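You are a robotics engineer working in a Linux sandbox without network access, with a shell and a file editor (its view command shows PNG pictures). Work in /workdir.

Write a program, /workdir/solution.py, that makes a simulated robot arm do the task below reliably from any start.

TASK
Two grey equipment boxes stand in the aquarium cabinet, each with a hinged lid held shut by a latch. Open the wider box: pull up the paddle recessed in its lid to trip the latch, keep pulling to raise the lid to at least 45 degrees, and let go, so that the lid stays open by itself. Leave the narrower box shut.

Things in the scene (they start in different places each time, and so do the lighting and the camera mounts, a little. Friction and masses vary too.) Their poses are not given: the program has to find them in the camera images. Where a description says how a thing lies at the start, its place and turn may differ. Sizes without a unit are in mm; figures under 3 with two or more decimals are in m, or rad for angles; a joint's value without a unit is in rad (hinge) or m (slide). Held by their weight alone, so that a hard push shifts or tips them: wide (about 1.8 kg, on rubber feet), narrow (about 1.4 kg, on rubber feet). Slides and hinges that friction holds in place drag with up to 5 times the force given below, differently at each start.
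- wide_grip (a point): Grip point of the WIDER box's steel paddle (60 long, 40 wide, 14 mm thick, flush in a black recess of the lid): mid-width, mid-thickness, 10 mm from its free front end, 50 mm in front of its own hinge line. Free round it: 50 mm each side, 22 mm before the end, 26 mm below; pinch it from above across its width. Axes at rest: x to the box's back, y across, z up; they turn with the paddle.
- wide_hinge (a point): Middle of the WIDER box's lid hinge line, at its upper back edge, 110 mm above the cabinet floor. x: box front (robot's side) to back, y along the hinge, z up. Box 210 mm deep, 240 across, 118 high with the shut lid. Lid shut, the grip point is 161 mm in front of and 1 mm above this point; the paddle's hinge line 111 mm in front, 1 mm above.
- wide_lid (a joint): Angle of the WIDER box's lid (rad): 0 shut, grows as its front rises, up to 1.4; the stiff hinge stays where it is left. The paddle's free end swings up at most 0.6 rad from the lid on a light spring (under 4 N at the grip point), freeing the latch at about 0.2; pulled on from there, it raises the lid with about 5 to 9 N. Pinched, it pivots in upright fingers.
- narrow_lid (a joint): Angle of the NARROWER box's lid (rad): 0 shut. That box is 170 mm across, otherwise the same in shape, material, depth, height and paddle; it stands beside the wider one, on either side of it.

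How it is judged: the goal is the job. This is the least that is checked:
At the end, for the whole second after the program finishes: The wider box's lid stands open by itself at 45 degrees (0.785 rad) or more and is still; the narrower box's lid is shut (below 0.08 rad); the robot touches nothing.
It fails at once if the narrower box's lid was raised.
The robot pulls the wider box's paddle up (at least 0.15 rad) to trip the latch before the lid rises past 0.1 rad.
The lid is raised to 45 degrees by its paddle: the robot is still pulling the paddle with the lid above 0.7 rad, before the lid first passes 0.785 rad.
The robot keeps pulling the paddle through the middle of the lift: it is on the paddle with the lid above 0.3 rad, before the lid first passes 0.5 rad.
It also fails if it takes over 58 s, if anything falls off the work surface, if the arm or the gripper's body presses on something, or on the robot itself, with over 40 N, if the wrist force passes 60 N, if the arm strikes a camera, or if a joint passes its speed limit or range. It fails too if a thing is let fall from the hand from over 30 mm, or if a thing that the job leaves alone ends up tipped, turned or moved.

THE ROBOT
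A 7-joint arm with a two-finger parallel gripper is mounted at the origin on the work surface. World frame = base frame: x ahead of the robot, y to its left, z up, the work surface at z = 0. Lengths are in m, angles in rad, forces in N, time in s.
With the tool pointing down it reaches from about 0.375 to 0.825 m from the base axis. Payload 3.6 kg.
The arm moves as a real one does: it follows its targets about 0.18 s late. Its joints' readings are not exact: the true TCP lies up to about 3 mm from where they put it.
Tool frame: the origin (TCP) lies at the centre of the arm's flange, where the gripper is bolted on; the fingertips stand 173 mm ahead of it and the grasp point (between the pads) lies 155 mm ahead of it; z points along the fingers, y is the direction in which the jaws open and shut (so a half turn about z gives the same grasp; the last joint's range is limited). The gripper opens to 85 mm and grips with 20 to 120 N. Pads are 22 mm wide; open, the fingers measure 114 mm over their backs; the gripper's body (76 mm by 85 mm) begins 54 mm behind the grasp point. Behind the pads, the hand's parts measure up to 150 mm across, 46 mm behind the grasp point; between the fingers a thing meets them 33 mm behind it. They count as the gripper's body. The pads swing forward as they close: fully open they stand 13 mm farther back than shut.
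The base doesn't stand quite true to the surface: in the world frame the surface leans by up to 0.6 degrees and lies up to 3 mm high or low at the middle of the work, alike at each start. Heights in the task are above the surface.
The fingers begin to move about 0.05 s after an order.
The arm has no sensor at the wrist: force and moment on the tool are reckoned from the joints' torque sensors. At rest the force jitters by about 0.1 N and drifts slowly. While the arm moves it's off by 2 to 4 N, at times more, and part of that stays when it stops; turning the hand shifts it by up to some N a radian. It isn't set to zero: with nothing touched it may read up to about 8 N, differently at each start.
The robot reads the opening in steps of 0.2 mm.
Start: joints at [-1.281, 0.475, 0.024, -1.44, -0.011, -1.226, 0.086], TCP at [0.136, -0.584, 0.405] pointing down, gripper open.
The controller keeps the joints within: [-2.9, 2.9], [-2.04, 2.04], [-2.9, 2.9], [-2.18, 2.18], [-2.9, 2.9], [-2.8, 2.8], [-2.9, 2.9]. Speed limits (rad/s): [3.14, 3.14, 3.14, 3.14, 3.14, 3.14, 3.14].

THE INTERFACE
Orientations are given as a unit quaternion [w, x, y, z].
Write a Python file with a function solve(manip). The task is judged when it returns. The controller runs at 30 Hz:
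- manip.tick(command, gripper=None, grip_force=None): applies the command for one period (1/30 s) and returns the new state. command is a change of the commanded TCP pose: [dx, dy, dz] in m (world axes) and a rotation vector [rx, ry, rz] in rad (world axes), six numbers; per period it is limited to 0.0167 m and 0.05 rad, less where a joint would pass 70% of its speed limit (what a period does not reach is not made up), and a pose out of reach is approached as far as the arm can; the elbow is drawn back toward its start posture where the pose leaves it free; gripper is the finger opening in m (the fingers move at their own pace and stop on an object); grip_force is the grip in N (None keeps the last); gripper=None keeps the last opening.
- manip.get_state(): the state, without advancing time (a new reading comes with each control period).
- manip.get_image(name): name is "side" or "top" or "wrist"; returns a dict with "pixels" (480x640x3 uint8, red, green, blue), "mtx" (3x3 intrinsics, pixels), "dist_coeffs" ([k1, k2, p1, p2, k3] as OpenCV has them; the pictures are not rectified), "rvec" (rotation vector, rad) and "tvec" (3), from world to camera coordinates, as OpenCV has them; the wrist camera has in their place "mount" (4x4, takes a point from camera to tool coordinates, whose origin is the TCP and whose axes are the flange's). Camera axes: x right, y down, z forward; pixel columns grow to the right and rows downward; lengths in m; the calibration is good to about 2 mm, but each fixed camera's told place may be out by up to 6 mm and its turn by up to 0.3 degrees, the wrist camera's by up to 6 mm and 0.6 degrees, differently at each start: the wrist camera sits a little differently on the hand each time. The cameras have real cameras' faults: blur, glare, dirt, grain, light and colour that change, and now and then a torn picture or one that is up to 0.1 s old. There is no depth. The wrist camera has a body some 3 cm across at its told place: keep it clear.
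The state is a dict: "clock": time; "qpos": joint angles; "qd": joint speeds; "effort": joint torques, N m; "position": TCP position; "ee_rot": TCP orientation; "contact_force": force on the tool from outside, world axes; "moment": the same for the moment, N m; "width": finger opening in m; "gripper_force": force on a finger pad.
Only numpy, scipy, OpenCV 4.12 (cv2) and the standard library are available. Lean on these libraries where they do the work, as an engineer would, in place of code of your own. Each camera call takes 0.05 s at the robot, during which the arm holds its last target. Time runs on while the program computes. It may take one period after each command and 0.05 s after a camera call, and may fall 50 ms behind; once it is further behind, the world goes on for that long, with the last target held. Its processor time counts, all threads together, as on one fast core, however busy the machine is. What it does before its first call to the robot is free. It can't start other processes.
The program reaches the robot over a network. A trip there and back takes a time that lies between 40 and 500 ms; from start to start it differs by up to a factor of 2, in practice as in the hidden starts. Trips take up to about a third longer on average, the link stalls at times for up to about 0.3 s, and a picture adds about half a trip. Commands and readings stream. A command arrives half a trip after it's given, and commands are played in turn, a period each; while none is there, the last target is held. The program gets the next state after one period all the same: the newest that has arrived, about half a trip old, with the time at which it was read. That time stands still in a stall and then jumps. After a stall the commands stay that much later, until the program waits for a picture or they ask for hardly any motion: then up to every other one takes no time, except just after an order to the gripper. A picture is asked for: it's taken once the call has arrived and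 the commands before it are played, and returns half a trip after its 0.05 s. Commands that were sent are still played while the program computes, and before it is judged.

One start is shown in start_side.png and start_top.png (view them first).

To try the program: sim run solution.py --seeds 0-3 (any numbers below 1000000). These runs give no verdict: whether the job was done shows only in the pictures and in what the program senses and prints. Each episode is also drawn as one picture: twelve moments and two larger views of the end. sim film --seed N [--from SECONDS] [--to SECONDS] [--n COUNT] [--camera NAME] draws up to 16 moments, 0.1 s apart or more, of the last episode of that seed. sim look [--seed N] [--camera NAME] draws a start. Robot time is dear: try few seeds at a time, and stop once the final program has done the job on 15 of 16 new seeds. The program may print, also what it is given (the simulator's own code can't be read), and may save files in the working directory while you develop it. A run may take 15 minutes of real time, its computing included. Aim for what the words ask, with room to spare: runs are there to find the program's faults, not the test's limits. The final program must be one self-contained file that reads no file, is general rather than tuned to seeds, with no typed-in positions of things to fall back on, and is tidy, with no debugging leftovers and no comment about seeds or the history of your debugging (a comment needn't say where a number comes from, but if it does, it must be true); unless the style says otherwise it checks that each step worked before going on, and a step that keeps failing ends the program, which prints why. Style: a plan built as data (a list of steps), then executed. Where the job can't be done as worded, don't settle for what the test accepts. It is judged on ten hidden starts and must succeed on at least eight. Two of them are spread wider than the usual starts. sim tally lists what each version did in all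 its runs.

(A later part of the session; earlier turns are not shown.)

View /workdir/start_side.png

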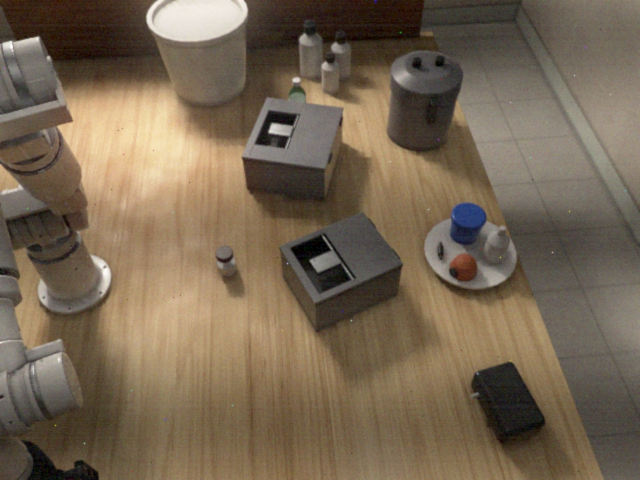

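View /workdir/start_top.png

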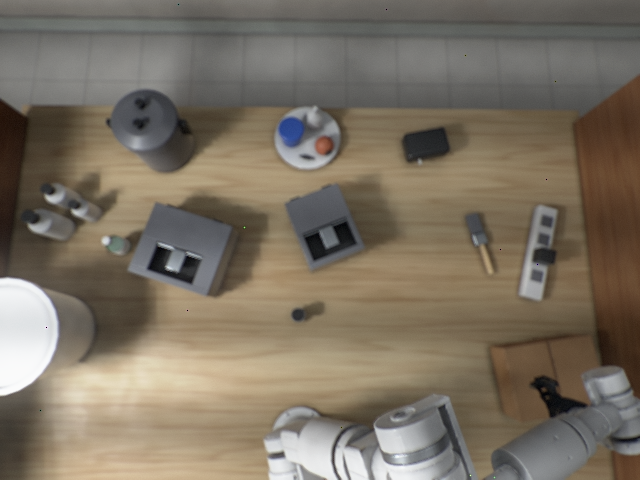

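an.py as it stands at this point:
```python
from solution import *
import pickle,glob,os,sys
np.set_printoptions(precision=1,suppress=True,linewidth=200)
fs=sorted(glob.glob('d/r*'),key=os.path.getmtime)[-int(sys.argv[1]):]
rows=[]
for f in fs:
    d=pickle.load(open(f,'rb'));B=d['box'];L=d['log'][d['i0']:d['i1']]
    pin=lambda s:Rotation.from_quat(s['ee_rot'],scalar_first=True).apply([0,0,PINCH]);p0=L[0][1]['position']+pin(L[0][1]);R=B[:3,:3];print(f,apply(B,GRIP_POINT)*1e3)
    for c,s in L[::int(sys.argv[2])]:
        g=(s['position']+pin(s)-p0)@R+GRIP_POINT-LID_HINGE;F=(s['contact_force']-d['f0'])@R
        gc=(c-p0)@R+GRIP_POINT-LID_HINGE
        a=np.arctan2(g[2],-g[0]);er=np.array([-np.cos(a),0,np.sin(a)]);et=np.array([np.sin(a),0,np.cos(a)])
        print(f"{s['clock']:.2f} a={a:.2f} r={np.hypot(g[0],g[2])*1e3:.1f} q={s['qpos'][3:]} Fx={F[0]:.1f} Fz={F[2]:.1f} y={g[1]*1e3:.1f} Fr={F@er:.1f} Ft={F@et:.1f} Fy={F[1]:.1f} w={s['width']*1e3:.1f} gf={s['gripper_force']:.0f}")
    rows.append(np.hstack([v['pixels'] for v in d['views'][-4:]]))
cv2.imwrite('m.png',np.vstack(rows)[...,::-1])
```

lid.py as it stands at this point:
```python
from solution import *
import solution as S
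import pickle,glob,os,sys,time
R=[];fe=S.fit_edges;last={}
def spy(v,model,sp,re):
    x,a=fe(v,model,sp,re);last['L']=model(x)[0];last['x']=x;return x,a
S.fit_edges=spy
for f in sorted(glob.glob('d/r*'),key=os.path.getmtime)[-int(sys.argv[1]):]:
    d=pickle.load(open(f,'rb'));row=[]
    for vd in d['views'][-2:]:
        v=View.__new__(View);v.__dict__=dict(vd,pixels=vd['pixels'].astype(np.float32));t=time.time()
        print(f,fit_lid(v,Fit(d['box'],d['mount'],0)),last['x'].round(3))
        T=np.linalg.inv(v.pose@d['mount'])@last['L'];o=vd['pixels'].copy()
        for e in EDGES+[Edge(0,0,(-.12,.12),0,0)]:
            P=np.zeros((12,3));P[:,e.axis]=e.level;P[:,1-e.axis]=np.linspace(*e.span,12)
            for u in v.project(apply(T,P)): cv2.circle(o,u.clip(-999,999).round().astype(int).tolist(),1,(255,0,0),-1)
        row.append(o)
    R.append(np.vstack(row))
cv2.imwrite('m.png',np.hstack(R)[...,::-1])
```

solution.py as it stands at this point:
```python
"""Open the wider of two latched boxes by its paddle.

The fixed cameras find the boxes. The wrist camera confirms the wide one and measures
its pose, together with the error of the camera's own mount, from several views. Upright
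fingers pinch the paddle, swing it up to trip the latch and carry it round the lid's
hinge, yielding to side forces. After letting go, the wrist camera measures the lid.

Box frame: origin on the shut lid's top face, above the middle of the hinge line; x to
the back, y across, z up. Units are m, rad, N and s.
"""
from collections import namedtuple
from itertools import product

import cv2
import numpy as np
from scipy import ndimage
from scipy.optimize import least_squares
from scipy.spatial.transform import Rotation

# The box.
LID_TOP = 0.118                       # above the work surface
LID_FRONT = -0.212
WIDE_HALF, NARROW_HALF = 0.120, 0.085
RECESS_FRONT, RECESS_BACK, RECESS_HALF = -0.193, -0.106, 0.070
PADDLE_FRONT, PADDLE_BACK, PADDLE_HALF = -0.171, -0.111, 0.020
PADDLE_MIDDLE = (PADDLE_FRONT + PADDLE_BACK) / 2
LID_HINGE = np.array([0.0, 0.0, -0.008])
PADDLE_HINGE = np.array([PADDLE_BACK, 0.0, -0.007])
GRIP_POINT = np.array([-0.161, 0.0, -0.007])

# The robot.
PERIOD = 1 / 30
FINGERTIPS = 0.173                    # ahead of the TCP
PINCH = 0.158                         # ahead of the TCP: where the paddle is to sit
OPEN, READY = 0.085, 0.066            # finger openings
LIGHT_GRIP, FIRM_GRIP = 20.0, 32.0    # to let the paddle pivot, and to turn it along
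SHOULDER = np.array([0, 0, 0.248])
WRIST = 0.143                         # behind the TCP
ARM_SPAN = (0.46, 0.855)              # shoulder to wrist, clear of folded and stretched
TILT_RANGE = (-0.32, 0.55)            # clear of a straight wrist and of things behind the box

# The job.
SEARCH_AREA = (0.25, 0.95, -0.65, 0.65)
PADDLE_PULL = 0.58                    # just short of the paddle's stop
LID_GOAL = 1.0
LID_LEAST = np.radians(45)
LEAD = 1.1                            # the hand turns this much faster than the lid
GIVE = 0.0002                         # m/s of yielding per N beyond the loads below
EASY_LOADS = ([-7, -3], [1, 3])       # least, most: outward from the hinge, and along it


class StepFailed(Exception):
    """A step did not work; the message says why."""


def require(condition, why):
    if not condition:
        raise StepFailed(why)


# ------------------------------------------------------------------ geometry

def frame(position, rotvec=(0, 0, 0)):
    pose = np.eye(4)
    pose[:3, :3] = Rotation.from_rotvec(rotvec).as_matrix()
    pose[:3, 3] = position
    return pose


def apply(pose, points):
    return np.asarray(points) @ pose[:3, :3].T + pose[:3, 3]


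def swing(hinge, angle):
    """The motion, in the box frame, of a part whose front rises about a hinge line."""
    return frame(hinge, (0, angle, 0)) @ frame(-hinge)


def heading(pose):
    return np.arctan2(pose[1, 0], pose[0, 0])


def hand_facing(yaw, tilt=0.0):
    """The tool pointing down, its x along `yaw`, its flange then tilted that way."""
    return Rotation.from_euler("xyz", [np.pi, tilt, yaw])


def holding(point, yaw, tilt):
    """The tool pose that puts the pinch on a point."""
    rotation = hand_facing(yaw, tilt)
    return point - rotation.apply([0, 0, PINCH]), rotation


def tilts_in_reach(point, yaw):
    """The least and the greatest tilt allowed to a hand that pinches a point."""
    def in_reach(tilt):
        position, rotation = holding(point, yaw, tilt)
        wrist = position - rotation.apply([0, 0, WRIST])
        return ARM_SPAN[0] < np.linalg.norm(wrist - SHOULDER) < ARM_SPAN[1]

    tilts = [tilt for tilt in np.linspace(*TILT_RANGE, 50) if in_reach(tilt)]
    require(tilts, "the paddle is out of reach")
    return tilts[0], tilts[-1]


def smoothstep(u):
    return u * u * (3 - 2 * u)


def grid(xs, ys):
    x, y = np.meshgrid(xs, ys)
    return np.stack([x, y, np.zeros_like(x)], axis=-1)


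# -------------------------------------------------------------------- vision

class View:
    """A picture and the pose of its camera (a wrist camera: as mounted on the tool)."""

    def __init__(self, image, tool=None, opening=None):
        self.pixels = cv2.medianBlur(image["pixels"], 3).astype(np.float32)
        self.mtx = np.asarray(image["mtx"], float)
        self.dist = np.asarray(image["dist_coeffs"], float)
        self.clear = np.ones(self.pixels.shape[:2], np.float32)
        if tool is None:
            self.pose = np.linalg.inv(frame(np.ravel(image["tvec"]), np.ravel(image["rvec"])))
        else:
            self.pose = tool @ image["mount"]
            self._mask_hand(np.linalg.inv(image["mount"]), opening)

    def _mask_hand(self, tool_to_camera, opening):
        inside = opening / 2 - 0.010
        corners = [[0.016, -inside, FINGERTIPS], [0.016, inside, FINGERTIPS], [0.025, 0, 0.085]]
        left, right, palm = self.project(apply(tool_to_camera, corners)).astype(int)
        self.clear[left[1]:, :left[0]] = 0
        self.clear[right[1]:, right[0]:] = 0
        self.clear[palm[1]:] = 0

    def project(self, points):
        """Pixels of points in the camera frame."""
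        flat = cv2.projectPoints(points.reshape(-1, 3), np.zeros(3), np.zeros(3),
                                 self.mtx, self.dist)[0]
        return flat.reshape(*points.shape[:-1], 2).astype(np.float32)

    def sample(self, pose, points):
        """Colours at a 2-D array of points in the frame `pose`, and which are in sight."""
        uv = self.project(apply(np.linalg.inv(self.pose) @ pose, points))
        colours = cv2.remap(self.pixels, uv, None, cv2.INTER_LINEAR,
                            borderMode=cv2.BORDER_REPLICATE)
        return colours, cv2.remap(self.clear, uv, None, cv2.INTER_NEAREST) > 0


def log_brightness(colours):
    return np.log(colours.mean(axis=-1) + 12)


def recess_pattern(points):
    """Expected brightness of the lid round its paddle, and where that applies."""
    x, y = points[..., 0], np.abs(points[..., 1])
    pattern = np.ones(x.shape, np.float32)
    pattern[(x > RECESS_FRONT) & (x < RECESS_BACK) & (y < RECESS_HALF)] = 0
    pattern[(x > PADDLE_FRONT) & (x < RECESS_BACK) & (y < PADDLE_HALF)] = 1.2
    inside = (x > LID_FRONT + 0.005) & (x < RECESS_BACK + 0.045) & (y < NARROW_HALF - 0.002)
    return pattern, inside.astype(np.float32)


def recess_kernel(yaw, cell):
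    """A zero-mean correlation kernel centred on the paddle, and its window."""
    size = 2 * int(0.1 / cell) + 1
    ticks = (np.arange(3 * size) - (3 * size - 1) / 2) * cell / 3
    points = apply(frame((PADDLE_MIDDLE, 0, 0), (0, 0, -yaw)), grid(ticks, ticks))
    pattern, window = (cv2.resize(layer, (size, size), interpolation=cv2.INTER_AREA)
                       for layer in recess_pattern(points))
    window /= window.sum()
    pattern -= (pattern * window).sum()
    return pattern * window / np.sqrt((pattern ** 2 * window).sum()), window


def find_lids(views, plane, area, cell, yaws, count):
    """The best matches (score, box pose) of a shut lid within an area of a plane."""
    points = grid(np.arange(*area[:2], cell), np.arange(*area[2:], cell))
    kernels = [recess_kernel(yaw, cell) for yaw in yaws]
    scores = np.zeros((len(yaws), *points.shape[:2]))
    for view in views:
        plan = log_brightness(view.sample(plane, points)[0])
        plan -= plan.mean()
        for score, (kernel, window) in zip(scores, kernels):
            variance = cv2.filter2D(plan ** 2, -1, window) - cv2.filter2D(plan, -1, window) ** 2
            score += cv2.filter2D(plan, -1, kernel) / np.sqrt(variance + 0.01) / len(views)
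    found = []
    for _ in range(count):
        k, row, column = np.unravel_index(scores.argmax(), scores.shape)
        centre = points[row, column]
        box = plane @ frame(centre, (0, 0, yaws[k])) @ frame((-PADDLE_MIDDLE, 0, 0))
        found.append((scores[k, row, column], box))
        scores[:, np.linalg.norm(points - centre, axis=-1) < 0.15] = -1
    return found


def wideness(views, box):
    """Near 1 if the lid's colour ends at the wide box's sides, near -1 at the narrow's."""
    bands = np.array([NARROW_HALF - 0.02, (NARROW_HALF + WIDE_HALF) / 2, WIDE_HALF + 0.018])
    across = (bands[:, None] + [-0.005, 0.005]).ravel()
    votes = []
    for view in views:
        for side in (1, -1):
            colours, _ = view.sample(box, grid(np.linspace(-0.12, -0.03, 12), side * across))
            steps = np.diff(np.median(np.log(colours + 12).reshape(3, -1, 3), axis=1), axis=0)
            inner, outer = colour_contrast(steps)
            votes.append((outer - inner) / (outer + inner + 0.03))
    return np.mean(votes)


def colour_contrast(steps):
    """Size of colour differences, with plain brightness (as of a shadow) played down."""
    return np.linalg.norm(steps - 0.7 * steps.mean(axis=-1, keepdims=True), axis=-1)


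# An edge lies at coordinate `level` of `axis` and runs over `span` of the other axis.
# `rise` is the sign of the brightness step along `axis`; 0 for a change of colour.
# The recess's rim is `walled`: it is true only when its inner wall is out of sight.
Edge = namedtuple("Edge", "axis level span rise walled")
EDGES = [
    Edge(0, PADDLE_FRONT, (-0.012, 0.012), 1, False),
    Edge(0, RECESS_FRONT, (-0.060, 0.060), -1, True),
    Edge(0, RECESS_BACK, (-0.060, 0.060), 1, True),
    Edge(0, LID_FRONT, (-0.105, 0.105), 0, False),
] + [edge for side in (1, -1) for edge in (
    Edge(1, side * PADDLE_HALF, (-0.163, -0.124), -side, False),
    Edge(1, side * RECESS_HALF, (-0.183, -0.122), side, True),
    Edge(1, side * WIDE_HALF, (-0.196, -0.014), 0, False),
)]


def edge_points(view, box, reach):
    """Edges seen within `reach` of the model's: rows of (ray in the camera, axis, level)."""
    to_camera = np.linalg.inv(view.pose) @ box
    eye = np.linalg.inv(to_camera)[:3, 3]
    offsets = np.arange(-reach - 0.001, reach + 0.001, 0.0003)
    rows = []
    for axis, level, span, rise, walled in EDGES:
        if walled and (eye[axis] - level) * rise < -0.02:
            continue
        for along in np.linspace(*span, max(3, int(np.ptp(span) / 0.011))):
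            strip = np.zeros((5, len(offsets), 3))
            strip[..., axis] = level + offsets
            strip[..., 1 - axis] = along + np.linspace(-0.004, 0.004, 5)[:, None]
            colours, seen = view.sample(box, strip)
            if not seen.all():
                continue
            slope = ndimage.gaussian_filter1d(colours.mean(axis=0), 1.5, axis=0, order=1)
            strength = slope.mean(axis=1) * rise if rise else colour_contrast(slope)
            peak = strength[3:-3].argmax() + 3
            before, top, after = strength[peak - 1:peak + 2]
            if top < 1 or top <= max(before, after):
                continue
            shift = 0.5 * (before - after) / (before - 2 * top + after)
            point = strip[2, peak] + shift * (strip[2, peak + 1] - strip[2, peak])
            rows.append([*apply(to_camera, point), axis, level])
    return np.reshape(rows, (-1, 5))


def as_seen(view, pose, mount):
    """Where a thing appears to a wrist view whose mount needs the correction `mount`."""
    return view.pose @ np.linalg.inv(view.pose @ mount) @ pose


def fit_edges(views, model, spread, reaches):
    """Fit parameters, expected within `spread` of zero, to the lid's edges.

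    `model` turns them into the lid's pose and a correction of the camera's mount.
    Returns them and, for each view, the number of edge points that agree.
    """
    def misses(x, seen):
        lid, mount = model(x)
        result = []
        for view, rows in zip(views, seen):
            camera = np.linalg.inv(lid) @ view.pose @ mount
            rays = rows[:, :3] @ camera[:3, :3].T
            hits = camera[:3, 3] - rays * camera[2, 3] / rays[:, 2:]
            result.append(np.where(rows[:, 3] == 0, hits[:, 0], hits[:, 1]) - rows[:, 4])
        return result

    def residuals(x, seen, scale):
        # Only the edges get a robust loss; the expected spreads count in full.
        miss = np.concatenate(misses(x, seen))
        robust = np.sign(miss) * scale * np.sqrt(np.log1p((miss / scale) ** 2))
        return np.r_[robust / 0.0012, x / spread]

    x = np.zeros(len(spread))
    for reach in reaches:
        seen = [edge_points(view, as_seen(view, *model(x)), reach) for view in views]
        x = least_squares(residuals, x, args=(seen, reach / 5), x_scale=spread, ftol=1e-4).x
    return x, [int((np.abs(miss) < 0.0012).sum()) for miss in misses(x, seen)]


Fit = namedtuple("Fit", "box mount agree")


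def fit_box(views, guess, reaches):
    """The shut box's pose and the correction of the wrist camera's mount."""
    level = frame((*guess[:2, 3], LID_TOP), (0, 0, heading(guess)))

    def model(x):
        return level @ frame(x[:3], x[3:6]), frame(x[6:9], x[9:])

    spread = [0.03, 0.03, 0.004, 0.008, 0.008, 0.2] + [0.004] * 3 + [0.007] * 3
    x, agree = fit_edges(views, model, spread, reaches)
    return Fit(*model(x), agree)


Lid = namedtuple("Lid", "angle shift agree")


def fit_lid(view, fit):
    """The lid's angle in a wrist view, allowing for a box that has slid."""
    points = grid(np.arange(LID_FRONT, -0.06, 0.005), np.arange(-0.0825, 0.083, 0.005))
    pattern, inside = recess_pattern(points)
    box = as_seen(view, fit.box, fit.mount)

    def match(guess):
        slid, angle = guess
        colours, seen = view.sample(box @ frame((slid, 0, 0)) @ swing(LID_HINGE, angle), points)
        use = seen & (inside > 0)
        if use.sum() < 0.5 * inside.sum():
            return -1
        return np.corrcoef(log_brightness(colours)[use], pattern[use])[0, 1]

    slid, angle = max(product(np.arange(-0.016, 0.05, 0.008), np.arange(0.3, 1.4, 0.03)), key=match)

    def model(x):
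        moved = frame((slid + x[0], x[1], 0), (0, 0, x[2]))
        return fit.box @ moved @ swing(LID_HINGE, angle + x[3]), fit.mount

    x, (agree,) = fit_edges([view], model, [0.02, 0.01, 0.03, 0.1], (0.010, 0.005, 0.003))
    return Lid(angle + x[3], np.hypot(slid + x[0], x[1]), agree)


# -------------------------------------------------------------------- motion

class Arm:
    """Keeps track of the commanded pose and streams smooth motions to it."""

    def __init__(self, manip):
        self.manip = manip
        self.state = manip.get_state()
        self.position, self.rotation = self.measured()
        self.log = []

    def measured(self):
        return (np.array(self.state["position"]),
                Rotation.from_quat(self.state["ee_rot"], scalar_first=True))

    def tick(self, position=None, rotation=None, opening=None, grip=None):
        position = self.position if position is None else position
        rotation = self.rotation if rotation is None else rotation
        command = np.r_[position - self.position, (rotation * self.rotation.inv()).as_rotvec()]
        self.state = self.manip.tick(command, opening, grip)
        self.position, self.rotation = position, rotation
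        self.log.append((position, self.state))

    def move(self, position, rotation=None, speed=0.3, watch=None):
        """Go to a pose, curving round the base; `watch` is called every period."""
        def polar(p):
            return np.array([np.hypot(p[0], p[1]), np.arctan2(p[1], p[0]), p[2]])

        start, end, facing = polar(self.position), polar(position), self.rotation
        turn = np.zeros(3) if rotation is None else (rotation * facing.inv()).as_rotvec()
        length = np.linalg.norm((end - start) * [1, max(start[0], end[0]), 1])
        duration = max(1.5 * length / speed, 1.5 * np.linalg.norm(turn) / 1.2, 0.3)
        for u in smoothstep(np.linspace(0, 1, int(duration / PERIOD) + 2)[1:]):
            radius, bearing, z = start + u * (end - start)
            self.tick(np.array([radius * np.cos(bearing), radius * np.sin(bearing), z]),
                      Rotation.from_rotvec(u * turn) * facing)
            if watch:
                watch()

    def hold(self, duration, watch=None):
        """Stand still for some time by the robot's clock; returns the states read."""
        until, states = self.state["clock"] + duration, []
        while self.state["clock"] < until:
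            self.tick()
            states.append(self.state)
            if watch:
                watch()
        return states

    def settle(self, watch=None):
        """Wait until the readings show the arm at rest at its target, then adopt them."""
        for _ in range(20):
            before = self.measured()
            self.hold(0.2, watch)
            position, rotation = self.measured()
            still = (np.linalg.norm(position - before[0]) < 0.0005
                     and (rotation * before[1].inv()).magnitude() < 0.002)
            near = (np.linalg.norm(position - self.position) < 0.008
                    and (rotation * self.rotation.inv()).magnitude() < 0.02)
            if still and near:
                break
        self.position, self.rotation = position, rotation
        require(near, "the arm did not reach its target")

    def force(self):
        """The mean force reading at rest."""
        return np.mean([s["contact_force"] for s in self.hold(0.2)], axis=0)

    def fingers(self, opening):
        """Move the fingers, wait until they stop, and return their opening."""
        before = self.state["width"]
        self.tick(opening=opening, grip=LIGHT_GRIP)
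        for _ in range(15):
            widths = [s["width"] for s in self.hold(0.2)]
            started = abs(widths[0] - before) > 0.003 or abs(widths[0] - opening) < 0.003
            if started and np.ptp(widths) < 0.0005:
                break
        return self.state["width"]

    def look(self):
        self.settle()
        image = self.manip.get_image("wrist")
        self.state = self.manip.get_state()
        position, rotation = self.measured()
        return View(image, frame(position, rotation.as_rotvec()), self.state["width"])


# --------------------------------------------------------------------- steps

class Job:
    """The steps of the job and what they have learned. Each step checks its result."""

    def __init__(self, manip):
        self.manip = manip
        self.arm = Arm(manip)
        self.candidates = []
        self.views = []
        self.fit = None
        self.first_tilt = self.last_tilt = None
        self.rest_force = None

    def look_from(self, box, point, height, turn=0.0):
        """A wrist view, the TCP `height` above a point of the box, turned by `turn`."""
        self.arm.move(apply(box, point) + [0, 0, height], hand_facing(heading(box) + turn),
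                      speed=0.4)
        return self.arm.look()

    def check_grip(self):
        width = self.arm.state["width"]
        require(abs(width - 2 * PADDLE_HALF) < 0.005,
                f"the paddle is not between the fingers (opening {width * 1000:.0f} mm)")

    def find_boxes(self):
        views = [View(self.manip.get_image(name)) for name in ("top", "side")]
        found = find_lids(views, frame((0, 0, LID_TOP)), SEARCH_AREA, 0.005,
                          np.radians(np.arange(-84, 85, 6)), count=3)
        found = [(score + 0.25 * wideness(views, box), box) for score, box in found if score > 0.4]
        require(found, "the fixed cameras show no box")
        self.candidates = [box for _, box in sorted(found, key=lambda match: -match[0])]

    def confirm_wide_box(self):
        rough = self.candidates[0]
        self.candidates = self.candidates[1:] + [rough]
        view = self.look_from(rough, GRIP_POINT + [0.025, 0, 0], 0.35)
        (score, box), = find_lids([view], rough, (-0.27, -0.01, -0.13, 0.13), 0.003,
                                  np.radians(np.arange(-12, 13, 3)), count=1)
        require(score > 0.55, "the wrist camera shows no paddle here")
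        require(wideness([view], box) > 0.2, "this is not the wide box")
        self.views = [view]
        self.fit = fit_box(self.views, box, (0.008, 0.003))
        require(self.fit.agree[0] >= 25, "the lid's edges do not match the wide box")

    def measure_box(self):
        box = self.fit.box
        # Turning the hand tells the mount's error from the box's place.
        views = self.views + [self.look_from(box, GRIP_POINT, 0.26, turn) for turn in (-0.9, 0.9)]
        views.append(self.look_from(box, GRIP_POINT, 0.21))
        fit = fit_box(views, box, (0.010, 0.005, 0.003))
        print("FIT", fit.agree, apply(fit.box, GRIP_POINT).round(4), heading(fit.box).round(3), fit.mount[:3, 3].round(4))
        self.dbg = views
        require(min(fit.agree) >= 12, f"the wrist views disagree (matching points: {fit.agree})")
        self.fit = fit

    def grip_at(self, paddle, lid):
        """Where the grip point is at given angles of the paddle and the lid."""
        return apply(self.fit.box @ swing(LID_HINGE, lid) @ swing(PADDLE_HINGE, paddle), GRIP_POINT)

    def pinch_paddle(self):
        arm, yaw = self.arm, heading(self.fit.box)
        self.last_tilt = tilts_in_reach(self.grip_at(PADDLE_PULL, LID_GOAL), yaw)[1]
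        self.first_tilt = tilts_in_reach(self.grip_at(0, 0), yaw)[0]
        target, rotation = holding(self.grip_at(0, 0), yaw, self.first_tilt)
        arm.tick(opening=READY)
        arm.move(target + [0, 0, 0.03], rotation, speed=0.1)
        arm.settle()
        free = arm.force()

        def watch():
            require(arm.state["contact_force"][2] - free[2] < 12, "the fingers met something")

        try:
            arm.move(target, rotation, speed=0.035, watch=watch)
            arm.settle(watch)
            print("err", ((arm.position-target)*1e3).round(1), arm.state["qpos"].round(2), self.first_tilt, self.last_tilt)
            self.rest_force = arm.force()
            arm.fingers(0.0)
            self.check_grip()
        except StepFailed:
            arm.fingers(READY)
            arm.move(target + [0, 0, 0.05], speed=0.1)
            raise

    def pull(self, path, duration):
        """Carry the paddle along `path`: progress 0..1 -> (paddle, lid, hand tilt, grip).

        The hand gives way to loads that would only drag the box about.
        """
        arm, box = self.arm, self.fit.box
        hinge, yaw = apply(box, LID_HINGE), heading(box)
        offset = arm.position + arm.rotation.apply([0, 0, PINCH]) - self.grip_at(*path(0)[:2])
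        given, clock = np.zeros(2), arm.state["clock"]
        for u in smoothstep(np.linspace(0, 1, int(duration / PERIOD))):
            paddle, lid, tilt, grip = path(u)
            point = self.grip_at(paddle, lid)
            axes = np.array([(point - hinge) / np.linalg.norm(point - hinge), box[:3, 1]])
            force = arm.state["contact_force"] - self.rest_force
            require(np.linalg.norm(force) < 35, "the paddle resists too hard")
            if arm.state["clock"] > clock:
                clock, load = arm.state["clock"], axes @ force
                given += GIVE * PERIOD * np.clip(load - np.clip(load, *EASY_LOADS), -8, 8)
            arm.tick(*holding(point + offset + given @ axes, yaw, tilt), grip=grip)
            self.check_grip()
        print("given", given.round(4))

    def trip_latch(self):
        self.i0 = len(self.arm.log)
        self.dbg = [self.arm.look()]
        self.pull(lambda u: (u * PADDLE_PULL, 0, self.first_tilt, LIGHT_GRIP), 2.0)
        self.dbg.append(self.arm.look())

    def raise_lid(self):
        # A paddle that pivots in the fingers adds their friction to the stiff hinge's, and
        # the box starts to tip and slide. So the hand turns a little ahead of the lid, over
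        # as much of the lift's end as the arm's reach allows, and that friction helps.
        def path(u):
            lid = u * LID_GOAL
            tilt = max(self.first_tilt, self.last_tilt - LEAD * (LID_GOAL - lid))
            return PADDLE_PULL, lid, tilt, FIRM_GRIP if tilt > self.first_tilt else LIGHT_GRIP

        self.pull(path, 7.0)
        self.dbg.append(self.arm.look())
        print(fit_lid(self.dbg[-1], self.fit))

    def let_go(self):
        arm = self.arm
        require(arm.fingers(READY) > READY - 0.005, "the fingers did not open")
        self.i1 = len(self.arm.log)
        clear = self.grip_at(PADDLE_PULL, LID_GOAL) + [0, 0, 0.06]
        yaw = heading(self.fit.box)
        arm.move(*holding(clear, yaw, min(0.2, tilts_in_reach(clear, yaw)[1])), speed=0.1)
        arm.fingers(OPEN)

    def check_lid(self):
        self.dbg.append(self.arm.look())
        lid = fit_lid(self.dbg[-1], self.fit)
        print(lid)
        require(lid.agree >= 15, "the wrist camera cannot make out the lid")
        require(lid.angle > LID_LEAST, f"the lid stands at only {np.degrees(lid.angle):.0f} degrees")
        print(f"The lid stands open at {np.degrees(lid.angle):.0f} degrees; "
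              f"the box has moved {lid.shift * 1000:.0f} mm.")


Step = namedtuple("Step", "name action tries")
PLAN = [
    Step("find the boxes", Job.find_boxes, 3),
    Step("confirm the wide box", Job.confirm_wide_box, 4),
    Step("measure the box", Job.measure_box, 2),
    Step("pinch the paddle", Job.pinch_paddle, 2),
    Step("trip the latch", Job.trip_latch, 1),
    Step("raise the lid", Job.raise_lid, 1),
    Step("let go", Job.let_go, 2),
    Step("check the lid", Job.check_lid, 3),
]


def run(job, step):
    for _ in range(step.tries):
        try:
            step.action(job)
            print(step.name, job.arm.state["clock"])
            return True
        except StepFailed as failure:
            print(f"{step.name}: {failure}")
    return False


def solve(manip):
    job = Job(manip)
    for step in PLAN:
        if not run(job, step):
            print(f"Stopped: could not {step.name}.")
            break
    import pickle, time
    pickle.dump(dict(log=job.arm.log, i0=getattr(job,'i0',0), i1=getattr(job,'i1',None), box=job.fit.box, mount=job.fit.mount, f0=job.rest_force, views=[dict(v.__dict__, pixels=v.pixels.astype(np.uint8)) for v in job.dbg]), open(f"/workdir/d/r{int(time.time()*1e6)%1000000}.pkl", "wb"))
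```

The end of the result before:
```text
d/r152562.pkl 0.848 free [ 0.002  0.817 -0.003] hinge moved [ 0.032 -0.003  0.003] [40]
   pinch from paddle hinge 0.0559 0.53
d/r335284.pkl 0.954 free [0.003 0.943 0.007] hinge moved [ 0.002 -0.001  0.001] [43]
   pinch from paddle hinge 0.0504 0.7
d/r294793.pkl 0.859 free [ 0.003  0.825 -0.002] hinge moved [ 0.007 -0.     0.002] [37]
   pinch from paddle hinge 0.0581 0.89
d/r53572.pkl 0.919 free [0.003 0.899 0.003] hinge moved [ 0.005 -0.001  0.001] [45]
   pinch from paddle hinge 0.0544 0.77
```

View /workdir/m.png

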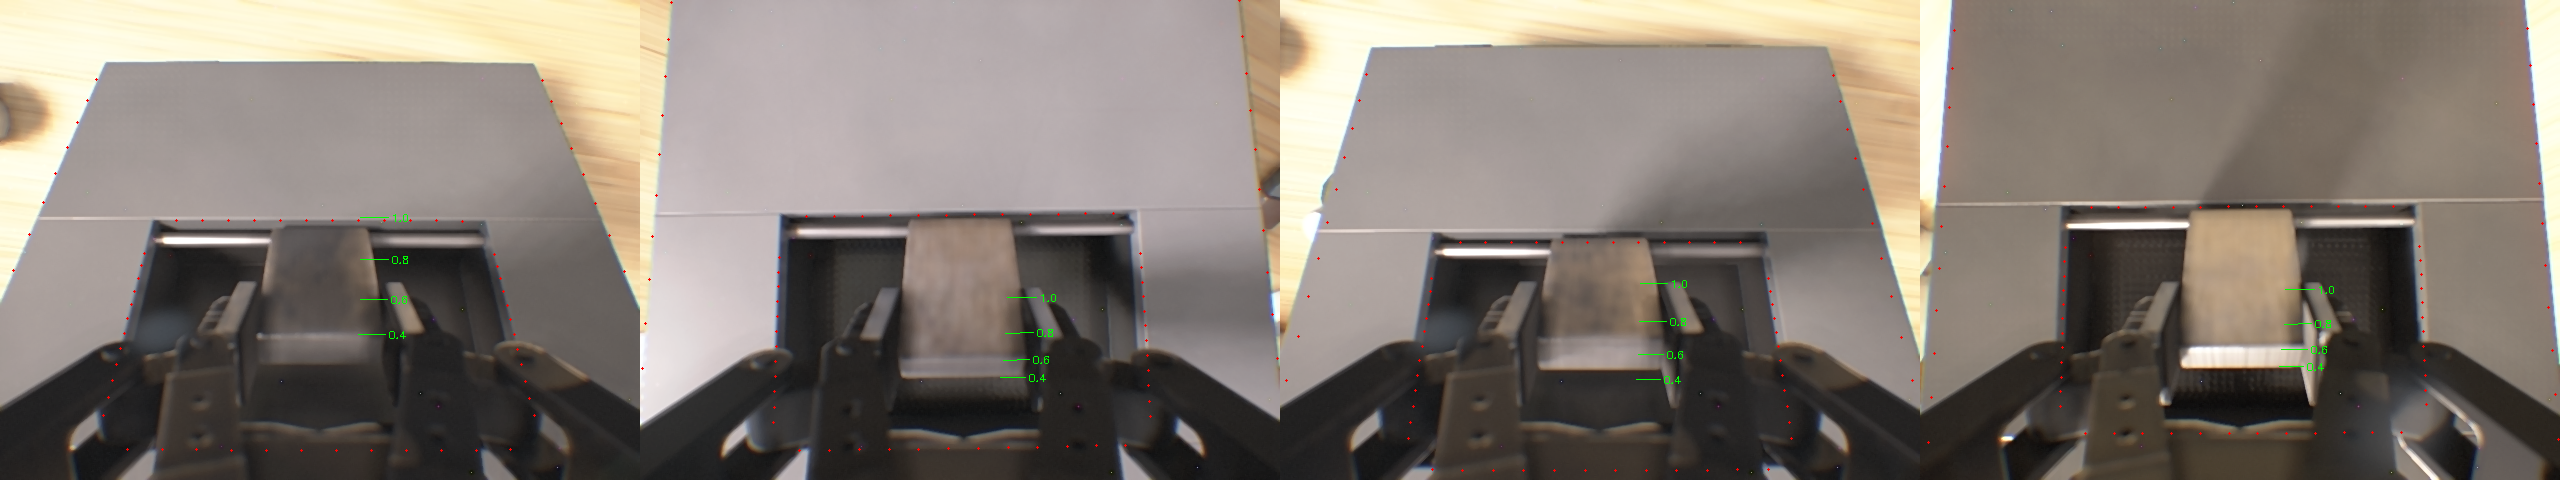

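```bash
cd /workdir; python3 - <<'E'
s=open('solution.py').read()
def sub(a,b,new):
    global s
    i=s.index(a);j=s.index(b,i);s=s[:i]+new+s[j:]
def rep(a,b):
    global s
    assert a in s,a
    s=s.replace(a,b)
rep("LID_FRONT = -0.212","LID_FRONT, LID_BACK = -0.212, 0.002")
rep("PINCH = 0.158","PINCH = 0.153")
rep("ARM_SPAN = (0.46, 0.855) ","ARM_SPAN = (0.45, 0.86)  ")
rep("TILT_RANGE = (-0.32, 0.55)","TILT_RANGE = (-0.40, 0.60)")
sub("LID_GOAL =","class StepFailed",'''LID_GOAL = 1.05                       # of the hand's path; the lid lags a little
LID_WANTED = 0.88                     # as measured, before letting go
LID_LEAST = np.radians(45)
LEAD = 0.15                           # how far the hand turns ahead of the lid
STEADYING_PULL = 9.0                  # away from the hinge, were the lid upright
GIVE = 0.0002                         # m/s of yielding per N of unwanted load
LOAD_NOISE = 2.0


''')
sub("EDGES = [","def edge_points",'''LID_EDGES = [
    Edge(0, RECESS_FRONT, (-0.060, 0.060), -1, True),
    Edge(0, RECESS_BACK, (-0.060, 0.060), 1, True),
    Edge(0, LID_FRONT, (-0.105, 0.105), 0, False),
    Edge(0, LID_BACK, (-0.045, 0.045), 0, False),
    Edge(1, RECESS_HALF, (-0.183, -0.122), 1, True),
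    Edge(1, -RECESS_HALF, (-0.183, -0.122), -1, True),
    Edge(1, WIDE_HALF, (-0.196, -0.014), 0, False),
    Edge(1, -WIDE_HALF, (-0.196, -0.014), 0, False),
]
PADDLE_EDGES = [
    Edge(0, PADDLE_FRONT, (-0.012, 0.012), 1, False),
    Edge(1, PADDLE_HALF, (-0.163, -0.124), -1, False),
    Edge(1, -PADDLE_HALF, (-0.163, -0.124), 1, False),
]


''')
rep("def edge_points(view, box, reach):","def edge_points(view, box, edges, reach):")
rep("walled in EDGES:","walled in edges:")
rep("def fit_edges(views, model, spread, reaches):","def fit_edges(views, edges, model, spread, reaches):")
rep("*model(x)), reach)","*model(x)), edges, reach)")
rep("fit_edges(views, model, spread, reaches)\n    return Fit","fit_edges(views, LID_EDGES + PADDLE_EDGES, model, spread, reaches)\n    return Fit")
sub("def fit_lid(","# -------------------------------------------------------------------- motion",'''def fit_lid(view, fit, expected):
    """The raised lid's angle in a wrist view, allowing for a box that has slid."""
    def fit_from(slid, angle):
        def model(x):
            moved = frame(x[:3] + [slid, 0, 0], (0, 0, x[3]))
            return fit.box @ moved @ swing(LID_HINGE, angle + x[4]), fit.mount

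        x, (agree,) = fit_edges([view], LID_EDGES, model, [0.02, 0.01, 0.003, 0.03, 0.15],
                                (0.012, 0.006, 0.003))
        return Lid(angle + x[4], np.hypot(slid + x[0], x[1]), agree)

    starts = product((0.0, 0.02), expected - np.array([0.02, 0.11, 0.2, 0.29]))
    return max((fit_from(*start) for start in starts), key=lambda lid: lid.agree)


''')
sub("    def look_from","    def check_grip",'''    def look_from(self, box, ahead, height, tilt=0.0, turn=0.0):
        """A wrist view, the pinch `height` above the grip point and `ahead` of it."""
        point = apply(box, GRIP_POINT + [ahead, 0, height])
        self.arm.move(*holding(point, heading(box), tilt, turn), speed=0.4)
        return self.arm.look()

''')
sub("def hand_facing","def tilts_in_reach",'''def holding(point, yaw, tilt, turn=0.0):
    """The tool pose that puts the pinch on a point.

    The tool points down with its x along `yaw`; then its flange is tilted that way,
    and it is turned about its own axis.
    """
    rotation = Rotation.from_euler("ZYXZ"[:3], [yaw, tilt, np.pi]) * Rotation.from_euler("z", turn)
    return point - rotation.apply([0, 0, PINCH]), rotation


'''.replace('"ZYXZ"[:3]','"ZYX"'))
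rep("self.look_from(rough, GRIP_POINT + [0.025, 0, 0], 0.35)","self.look_from(rough, 0.025, 0.2)")
sub("        # Turning the hand tells","        fit = fit_box(views, box, (0.010",'''        self.first_tilt = tilts_in_reach(self.grip_at(0, 0), heading(box))[0]
        self.last_tilt = tilts_in_reach(self.grip_at(PADDLE_PULL, LID_GOAL), heading(box))[1]
        # Turning and tilting the hand tells the mount's error from the box's place.
        tilt = min(0.3, self.last_tilt)
        views = self.views + [self.look_from(box, 0, 0.1, tilt, turn) for turn in (0.8, -0.8)]
        views.append(self.look_from(box, -0.015, 0.05, self.first_tilt))
''')
sub("        self.last_tilt = tilts_in_reach(self.grip_at(PADDLE_PULL, LID_GOAL), yaw)","        target, rotation = holding","")
rep("load = arm.state[\"clock\"], axes @ force\n","load = arm.state[\"clock\"], axes @ force\n                load[0] += STEADYING_PULL * axes[0, 2]\n")
rep("given += GIVE * PERIOD * np.clip(load - np.clip(load, *EASY_LOADS), -8, 8)","given += GIVE * PERIOD * np.sign(load) * np.clip(np.abs(load) - LOAD_NOISE, 0, 8)")
rep("The hand gives way to loads that would only drag the box about.","The hand gives way along the hinge line and along the radius from it, keeping\n        only a light outward pull that stops the box from tipping backward.")
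sub("        def path(u):\n            lid = u * LID_GOAL","    def let_go",'''        turn = self.last_tilt - self.first_tilt
        lead = min(LEAD, turn / 3)
        onset = LID_GOAL - (turn - lead)

        def path(u):
            lid = u * LID_GOAL
            tilt = self.first_tilt + np.interp(lid, [onset, onset + lead, LID_GOAL], [0, 2 * lead, turn])
            return PADDLE_PULL, lid, tilt, FIRM_GRIP if lid > onset else LIGHT_GRIP

        self.pull(path, 7.0)
        self.lifted = LID_GOAL
        self.arm.settle(self.check_grip)

    def top_up_lid(self):
        self.dbg.append(self.arm.look())
        lid = fit_lid(self.dbg[-1], self.fit, self.lifted)
        print("held", lid)
        if lid.agree < 12:
            print("The held lid is hard to see; it is measured again after letting go.")
        elif lid.angle < LID_WANTED:
            start, more = self.lifted, min(LID_WANTED + 0.04 - lid.angle, 0.1)
            self.pull(lambda u: (PADDLE_PULL, start + u * more, self.last_tilt, LIGHT_GRIP), 1.5)
            self.lifted += more
            raise StepFailed(f"the lid was at only {np.degrees(lid.angle):.0f} degrees")

''')
rep("self.grip_at(PADDLE_PULL, LID_GOAL) + [0, 0, 0.06]","self.grip_at(PADDLE_PULL, self.lifted) + [0, 0, 0.06]")
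rep("fit_lid(self.dbg[-1], self.fit)\n        print(lid)","fit_lid(self.dbg[-1], self.fit, self.lifted)\n        print(lid)")
rep('''    Step("let go"''','''    Step("top up the lid", Job.top_up_lid, 3),
    Step("let go"''')
rep("        self.rest_force = None\n","        self.rest_force = None\n        self.lifted = 0.0\n")
open('solution.py','w').write(s)
t=open('lid.py').read().replace("def spy(v,model,sp,re):\n    x,a=fe(v,model,sp,re);last['L']=model(x)[0];last['x']=x;return x,a","def spy(v,e,model,sp,re):\n    x,a=fe(v,e,model,sp,re)\n    if a[0]>last.get('a',-1): last.update(L=model(x)[0],x=x,a=a[0])\n    return x,a").replace("0)),last['x'].round(3))","0),1.02),last['x'].round(3),round(time.time()-t,2));last['a']=-1").replace("EDGES+[Edge(0,0,(-.12,.12),0,0)]","LID_EDGES")
open('lid.py','w').write(t)
E
python3 lid.py 5;  sim run solution.py --seeds 41-41; python3 an.py 1 15; sim run solution.py --seeds 21-21; python3 an.py 1 15; python3 lid.py 4
```

View /workdir/m.png

```text
d/r212740.pkl Lid(angle=np.float64(0.8674544704305962), shift=np.float64(0.02630223274551731), agree=24) [ 0.026  0.     0.004 -0.002 -0.133] 0.22
d/r212740.pkl Lid(angle=np.float64(0.877501277086165), shift=np.float64(0.029837962192816207), agree=39) [ 0.01   0.     0.002 -0.004 -0.122] 0.23
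d/r152562.pkl Lid(angle=np.float64(0.8226172124480954), shift=np.float64(0.03144278323465945), agree=28) [ 0.031 -0.003  0.002 -0.001 -0.177] 0.21
d/r152562.pkl Lid(angle=np.float64(0.8190906504688205), shift=np.float64(0.03157447546940177), agree=43) [ 0.031 -0.003  0.002 -0.002 -0.181] 0.24
d/r335284.pkl Lid(angle=np.float64(0.9423079457147017), shift=np.float64(0.0019936299967327807), agree=17) [0.002 0.    0.    0.015 0.122] 0.17
d/r335284.pkl Lid(angle=np.float64(0.9260965500650946), shift=np.float64(0.004036144452927028), agree=37) [ 0.004 -0.001  0.001  0.007 -0.074] 0.25
d/r294793.pkl Lid(angle=np.float64(0.8690669203407037), shift=np.float64(0.010070828207738325), agree=23) [ 0.01  -0.     0.002  0.    -0.131] 0.23
d/r294793.pkl Lid(angle=np.float64(0.8264867720576803), shift=np.float64(0.007434733943903256), agree=36) [ 0.007 -0.     0.002 -0.001 -0.174] 0.26
d/r53572.pkl Lid(angle=np.float64(0.9236528233629022), shift=np.float64(0.007141161286191093), agree=18) [ 0.007  0.001  0.     0.006 -0.076] 0.17
d/r53572.pkl Lid(angle=np.float64(0.9096097918964535), shift=np.float64(0.0043122459265261485), agree=44) [ 0.004 -0.     0.001  0.006 -0.09 ] 0.26
seed 41: ran (28.49 s, 0.69 s of it while the program computed)
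  peaks (forces smoothed over 0.04 s; joint_speed as a share of its limit): {'wrist_N': 1.13, 'joint_speed': 0.38}
  printed:
    find the boxes 0.0
    confirm the wide box 6.7583
    FIT [59, 38, 41, 10] [0.5366 0.367  0.1146] 0.148 [-0.0018  0.0039  0.0071]
    measure the box: the wrist views disagree (matching points: [59, 38, 41, 10])
    FIT [59, 38, 38, 3] [0.5368 0.3671 0.1148] 0.148 [-0.0014  0.0038  0.0069]
    measure the box: the wrist views disagree (matching points: [59, 38, 38, 3])
    Stopped: could not measure the box.
seed 41 drawn, picture: /workdir/pics/film_12_41.png
1 run
d/r172265.pkl [540.  367.8 116.1]
seed 21: ran (37.14 s, 1.02 s of it while the program computed)
  peaks (forces smoothed over 0.04 s; joint_speed as a share of its limit): {'wrist_N': 12.33, 'joint_speed': 0.47}
  printed:
    find the boxes 0.0
    confirm the wide box 6.0333
    FIT [57, 38, 37, 14] [0.5303 0.3212 0.1149] -0.68 [-0.0013  0.003   0.0035]
    measure the box 16.725
    err [-0.8  1.2  0.1] [ 0.96  0.68 -0.24 -1.66 -0.35 -0.79  1.7 ] -0.4 0.6
    pinch the paddle 21.1167
    given [ 0.0004 -0.0004]
    trip the latch 24.1917
    given [0.0028 0.001 ]
    raise the lid 31.5917
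    held Lid(angle=np.float64(0.9772111784695754), shift=np.float64(0.004792036036086344), agree=13)
    top up the lid 32.0333
    let go 35.025
    Lid(angle=np.float64(0.9344911367763443), shift=np.float64(0.0013830004975583367), agree=35)
    The lid stands open at 54 degrees; the box has moved 1 mm.
    check the lid 35.475
seed 21 drawn, picture: /workdir/pics/film_13_21.png
1 run
d/r840988.pkl [530.3 321.2 114.9]
21.16 a=0.01 r=161.0 q=[-1.7 -0.4 -0.8  1.7] Fx=-2.7 Fz=3.1 y=0.0 Fr=2.7 Ft=3.1 Fy=-3.1 w=39.5 gf=27
21.88 a=0.00 r=161.0 q=[-1.7 -0.4 -0.8  1.7] Fx=-3.7 Fz=8.1 y=0.1 Fr=3.7 Ft=8.1 Fy=-5.4 w=39.5 gf=27
22.38 a=0.01 r=161.0 q=[-1.7 -0.4 -0.8  1.7] Fx=-0.7 Fz=-7.3 y=-0.2 Fr=0.6 Ft=-7.3 Fy=-1.3 w=39.5 gf=26
22.88 a=0.09 r=160.0 q=[-1.7 -0.3 -0.8  1.7] Fx=-1.7 Fz=-10.0 y=-0.1 Fr=0.7 Ft=-10.1 Fy=-0.1 w=39.5 gf=25
23.38 a=0.16 r=157.9 q=[-1.6 -0.3 -0.8  1.7] Fx=-3.5 Fz=-11.8 y=-0.0 Fr=1.7 Ft=-12.3 Fy=-2.4 w=39.5 gf=25
23.88 a=0.18 r=156.5 q=[-1.6 -0.3 -0.8  1.7] Fx=-3.0 Fz=-11.6 y=0.7 Fr=0.8 Ft=-11.9 Fy=-2.5 w=39.5 gf=25
24.58 a=0.19 r=156.0 q=[-1.6 -0.3 -0.8  1.7] Fx=-3.3 Fz=-12.8 y=1.0 Fr=0.8 Ft=-13.2 Fy=-3.3 w=39.5 gf=25
25.09 a=0.20 r=155.4 q=[-1.6 -0.4 -0.9  1.7] Fx=-1.4 Fz=-13.6 y=0.9 Fr=-1.3 Ft=-13.6 Fy=-1.4 w=39.5 gf=24
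25.58 a=0.25 r=156.0 q=[-1.6 -0.4 -0.9  1.7] Fx=-2.1 Fz=-13.4 y=0.8 Fr=-1.2 Ft=-13.5 Fy=-1.5 w=39.5 gf=24
26.09 a=0.32 r=156.9 q=[-1.6 -0.4 -0.9  1.6] Fx=-1.9 Fz=-13.7 y=0.7 Fr=-2.5 Ft=-13.6 Fy=-0.6 w=39.5 gf=24
26.58 a=0.40 r=156.5 q=[-1.6 -0.3 -0.9  1.6] Fx=-5.0 Fz=-12.0 y=0.8 Fr=-0.1 Ft=-13.0 Fy=0.2 w=39.3 gf=38
27.08 a=0.52 r=155.5 q=[-1.5 -0.1 -1.   1.4] Fx=-5.1 Fz=-5.3 y=1.0 Fr=1.8 Ft=-7.1 Fy=-0.3 w=39.3 gf=38
27.58 a=0.63 r=156.6 q=[-1.4 -0.  -1.1  1.3] Fx=-3.3 Fz=-10.4 y=1.1 Fr=-3.5 Ft=-10.3 Fy=-0.6 w=39.3 gf=38
28.08 a=0.73 r=157.0 q=[-1.3  0.1 -1.3  1.2] Fx=-4.7 Fz=-5.7 y=1.3 Fr=-0.2 Ft=-7.4 Fy=1.5 w=39.3 gf=38
28.59 a=0.84 r=156.7 q=[-1.2  0.1 -1.4  1.1] Fx=-3.6 Fz=-4.8 y=1.3 Fr=-1.2 Ft=-5.9 Fy=3.2 w=39.3 gf=38
29.08 a=0.94 r=156.9 q=[-1.2  0.2 -1.5  1.1] Fx=-4.3 Fz=-6.3 y=1.4 Fr=-2.6 Ft=-7.2 Fy=4.9 w=39.3 gf=38
29.59 a=1.04 r=157.1 q=[-1.1  0.2 -1.6  1.1] Fx=-5.9 Fz=-5.8 y=1.5 Fr=-2.0 Ft=-8.0 Fy=4.4 w=39.3 gf=38
30.08 a=1.12 r=157.3 q=[-1.   0.3 -1.7  1.1] Fx=-6.5 Fz=-5.9 y=1.5 Fr=-2.5 Ft=-8.4 Fy=4.9 w=39.3 gf=38
30.59 a=1.18 r=157.7 q=[-0.9  0.3 -1.7  1.1] Fx=-5.4 Fz=-5.9 y=1.5 Fr=-3.4 Ft=-7.2 Fy=2.5 w=39.3 gf=38
31.09 a=1.22 r=157.9 q=[-0.9  0.3 -1.8  1.1] Fx=-4.5 Fz=-4.7 y=1.6 Fr=-2.9 Ft=-5.9 Fy=3.1 w=39.3 gf=38
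31.59 a=1.23 r=158.4 q=[-0.9  0.3 -1.8  1.1] Fx=-7.1 Fz=-6.4 y=1.7 Fr=-3.7 Ft=-8.8 Fy=1.2 w=39.3 gf=38
32.49 a=1.26 r=156.2 q=[-0.9  0.3 -1.8  1.1] Fx=-4.8 Fz=0.0 y=-0.3 Fr=1.5 Ft=-4.5 Fy=2.6 w=53.8 gf=0
d/r294793.pkl Lid(angle=np.float64(0.8690669203407037), shift=np.float64(0.010070828207738325), agree=23) [ 0.01  -0.     0.002  0.    -0.131] 0.21
d/r294793.pkl Lid(angle=np.float64(0.8264867720576803), shift=np.float64(0.007434733943903256), agree=36) [ 0.007 -0.     0.002 -0.001 -0.174] 0.24
d/r53572.pkl Lid(angle=np.float64(0.9236528233629022), shift=np.float64(0.007141161286191093), agree=18) [ 0.007  0.001  0.     0.006 -0.076] 0.16
d/r53572.pkl Lid(angle=np.float64(0.9096097918964535), shift=np.float64(0.0043122459265261485), agree=44) [ 0.004 -0.     0.001  0.006 -0.09 ] 0.23
d/r172265.pkl Lid(angle=np.float64(0.5905377835680355), shift=np.float64(0.014636378722083034), agree=7) [-0.005  0.    -0.    -0.003 -0.139] 0.18
d/r172265.pkl Lid(angle=np.float64(0.7302522983954971), shift=np.float64(0.0034605220282807477), agree=3) [ 0.003 -0.    -0.    -0.007  0.   ] 0.14
d/r840988.pkl Lid(angle=np.float64(0.9787352659820923), shift=np.float64(0.0048521530067048135), agree=16) [-0.016  0.002 -0.     0.001  0.159] 0.17
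d/r840988.pkl Lid(angle=np.float64(0.9344210803991796), shift=np.float64(0.0013937078610203686), agree=35) [-0.     0.001  0.002 -0.001 -0.066] 0.22
Traceback (most recent call last):
  File "/workdir/an.py", line 10, in <module>
    g=(s['position']+pin(s)-p0)@R+GRIP_POINT-LID_HINGE;F=(s['contact_force']-d['f0'])@R
                                                          ~~~~~~~~~~~~~~~~~~^~~~~~~~
TypeError: unsupported operand type(s) for -: 'float' and 'NoneType'
```

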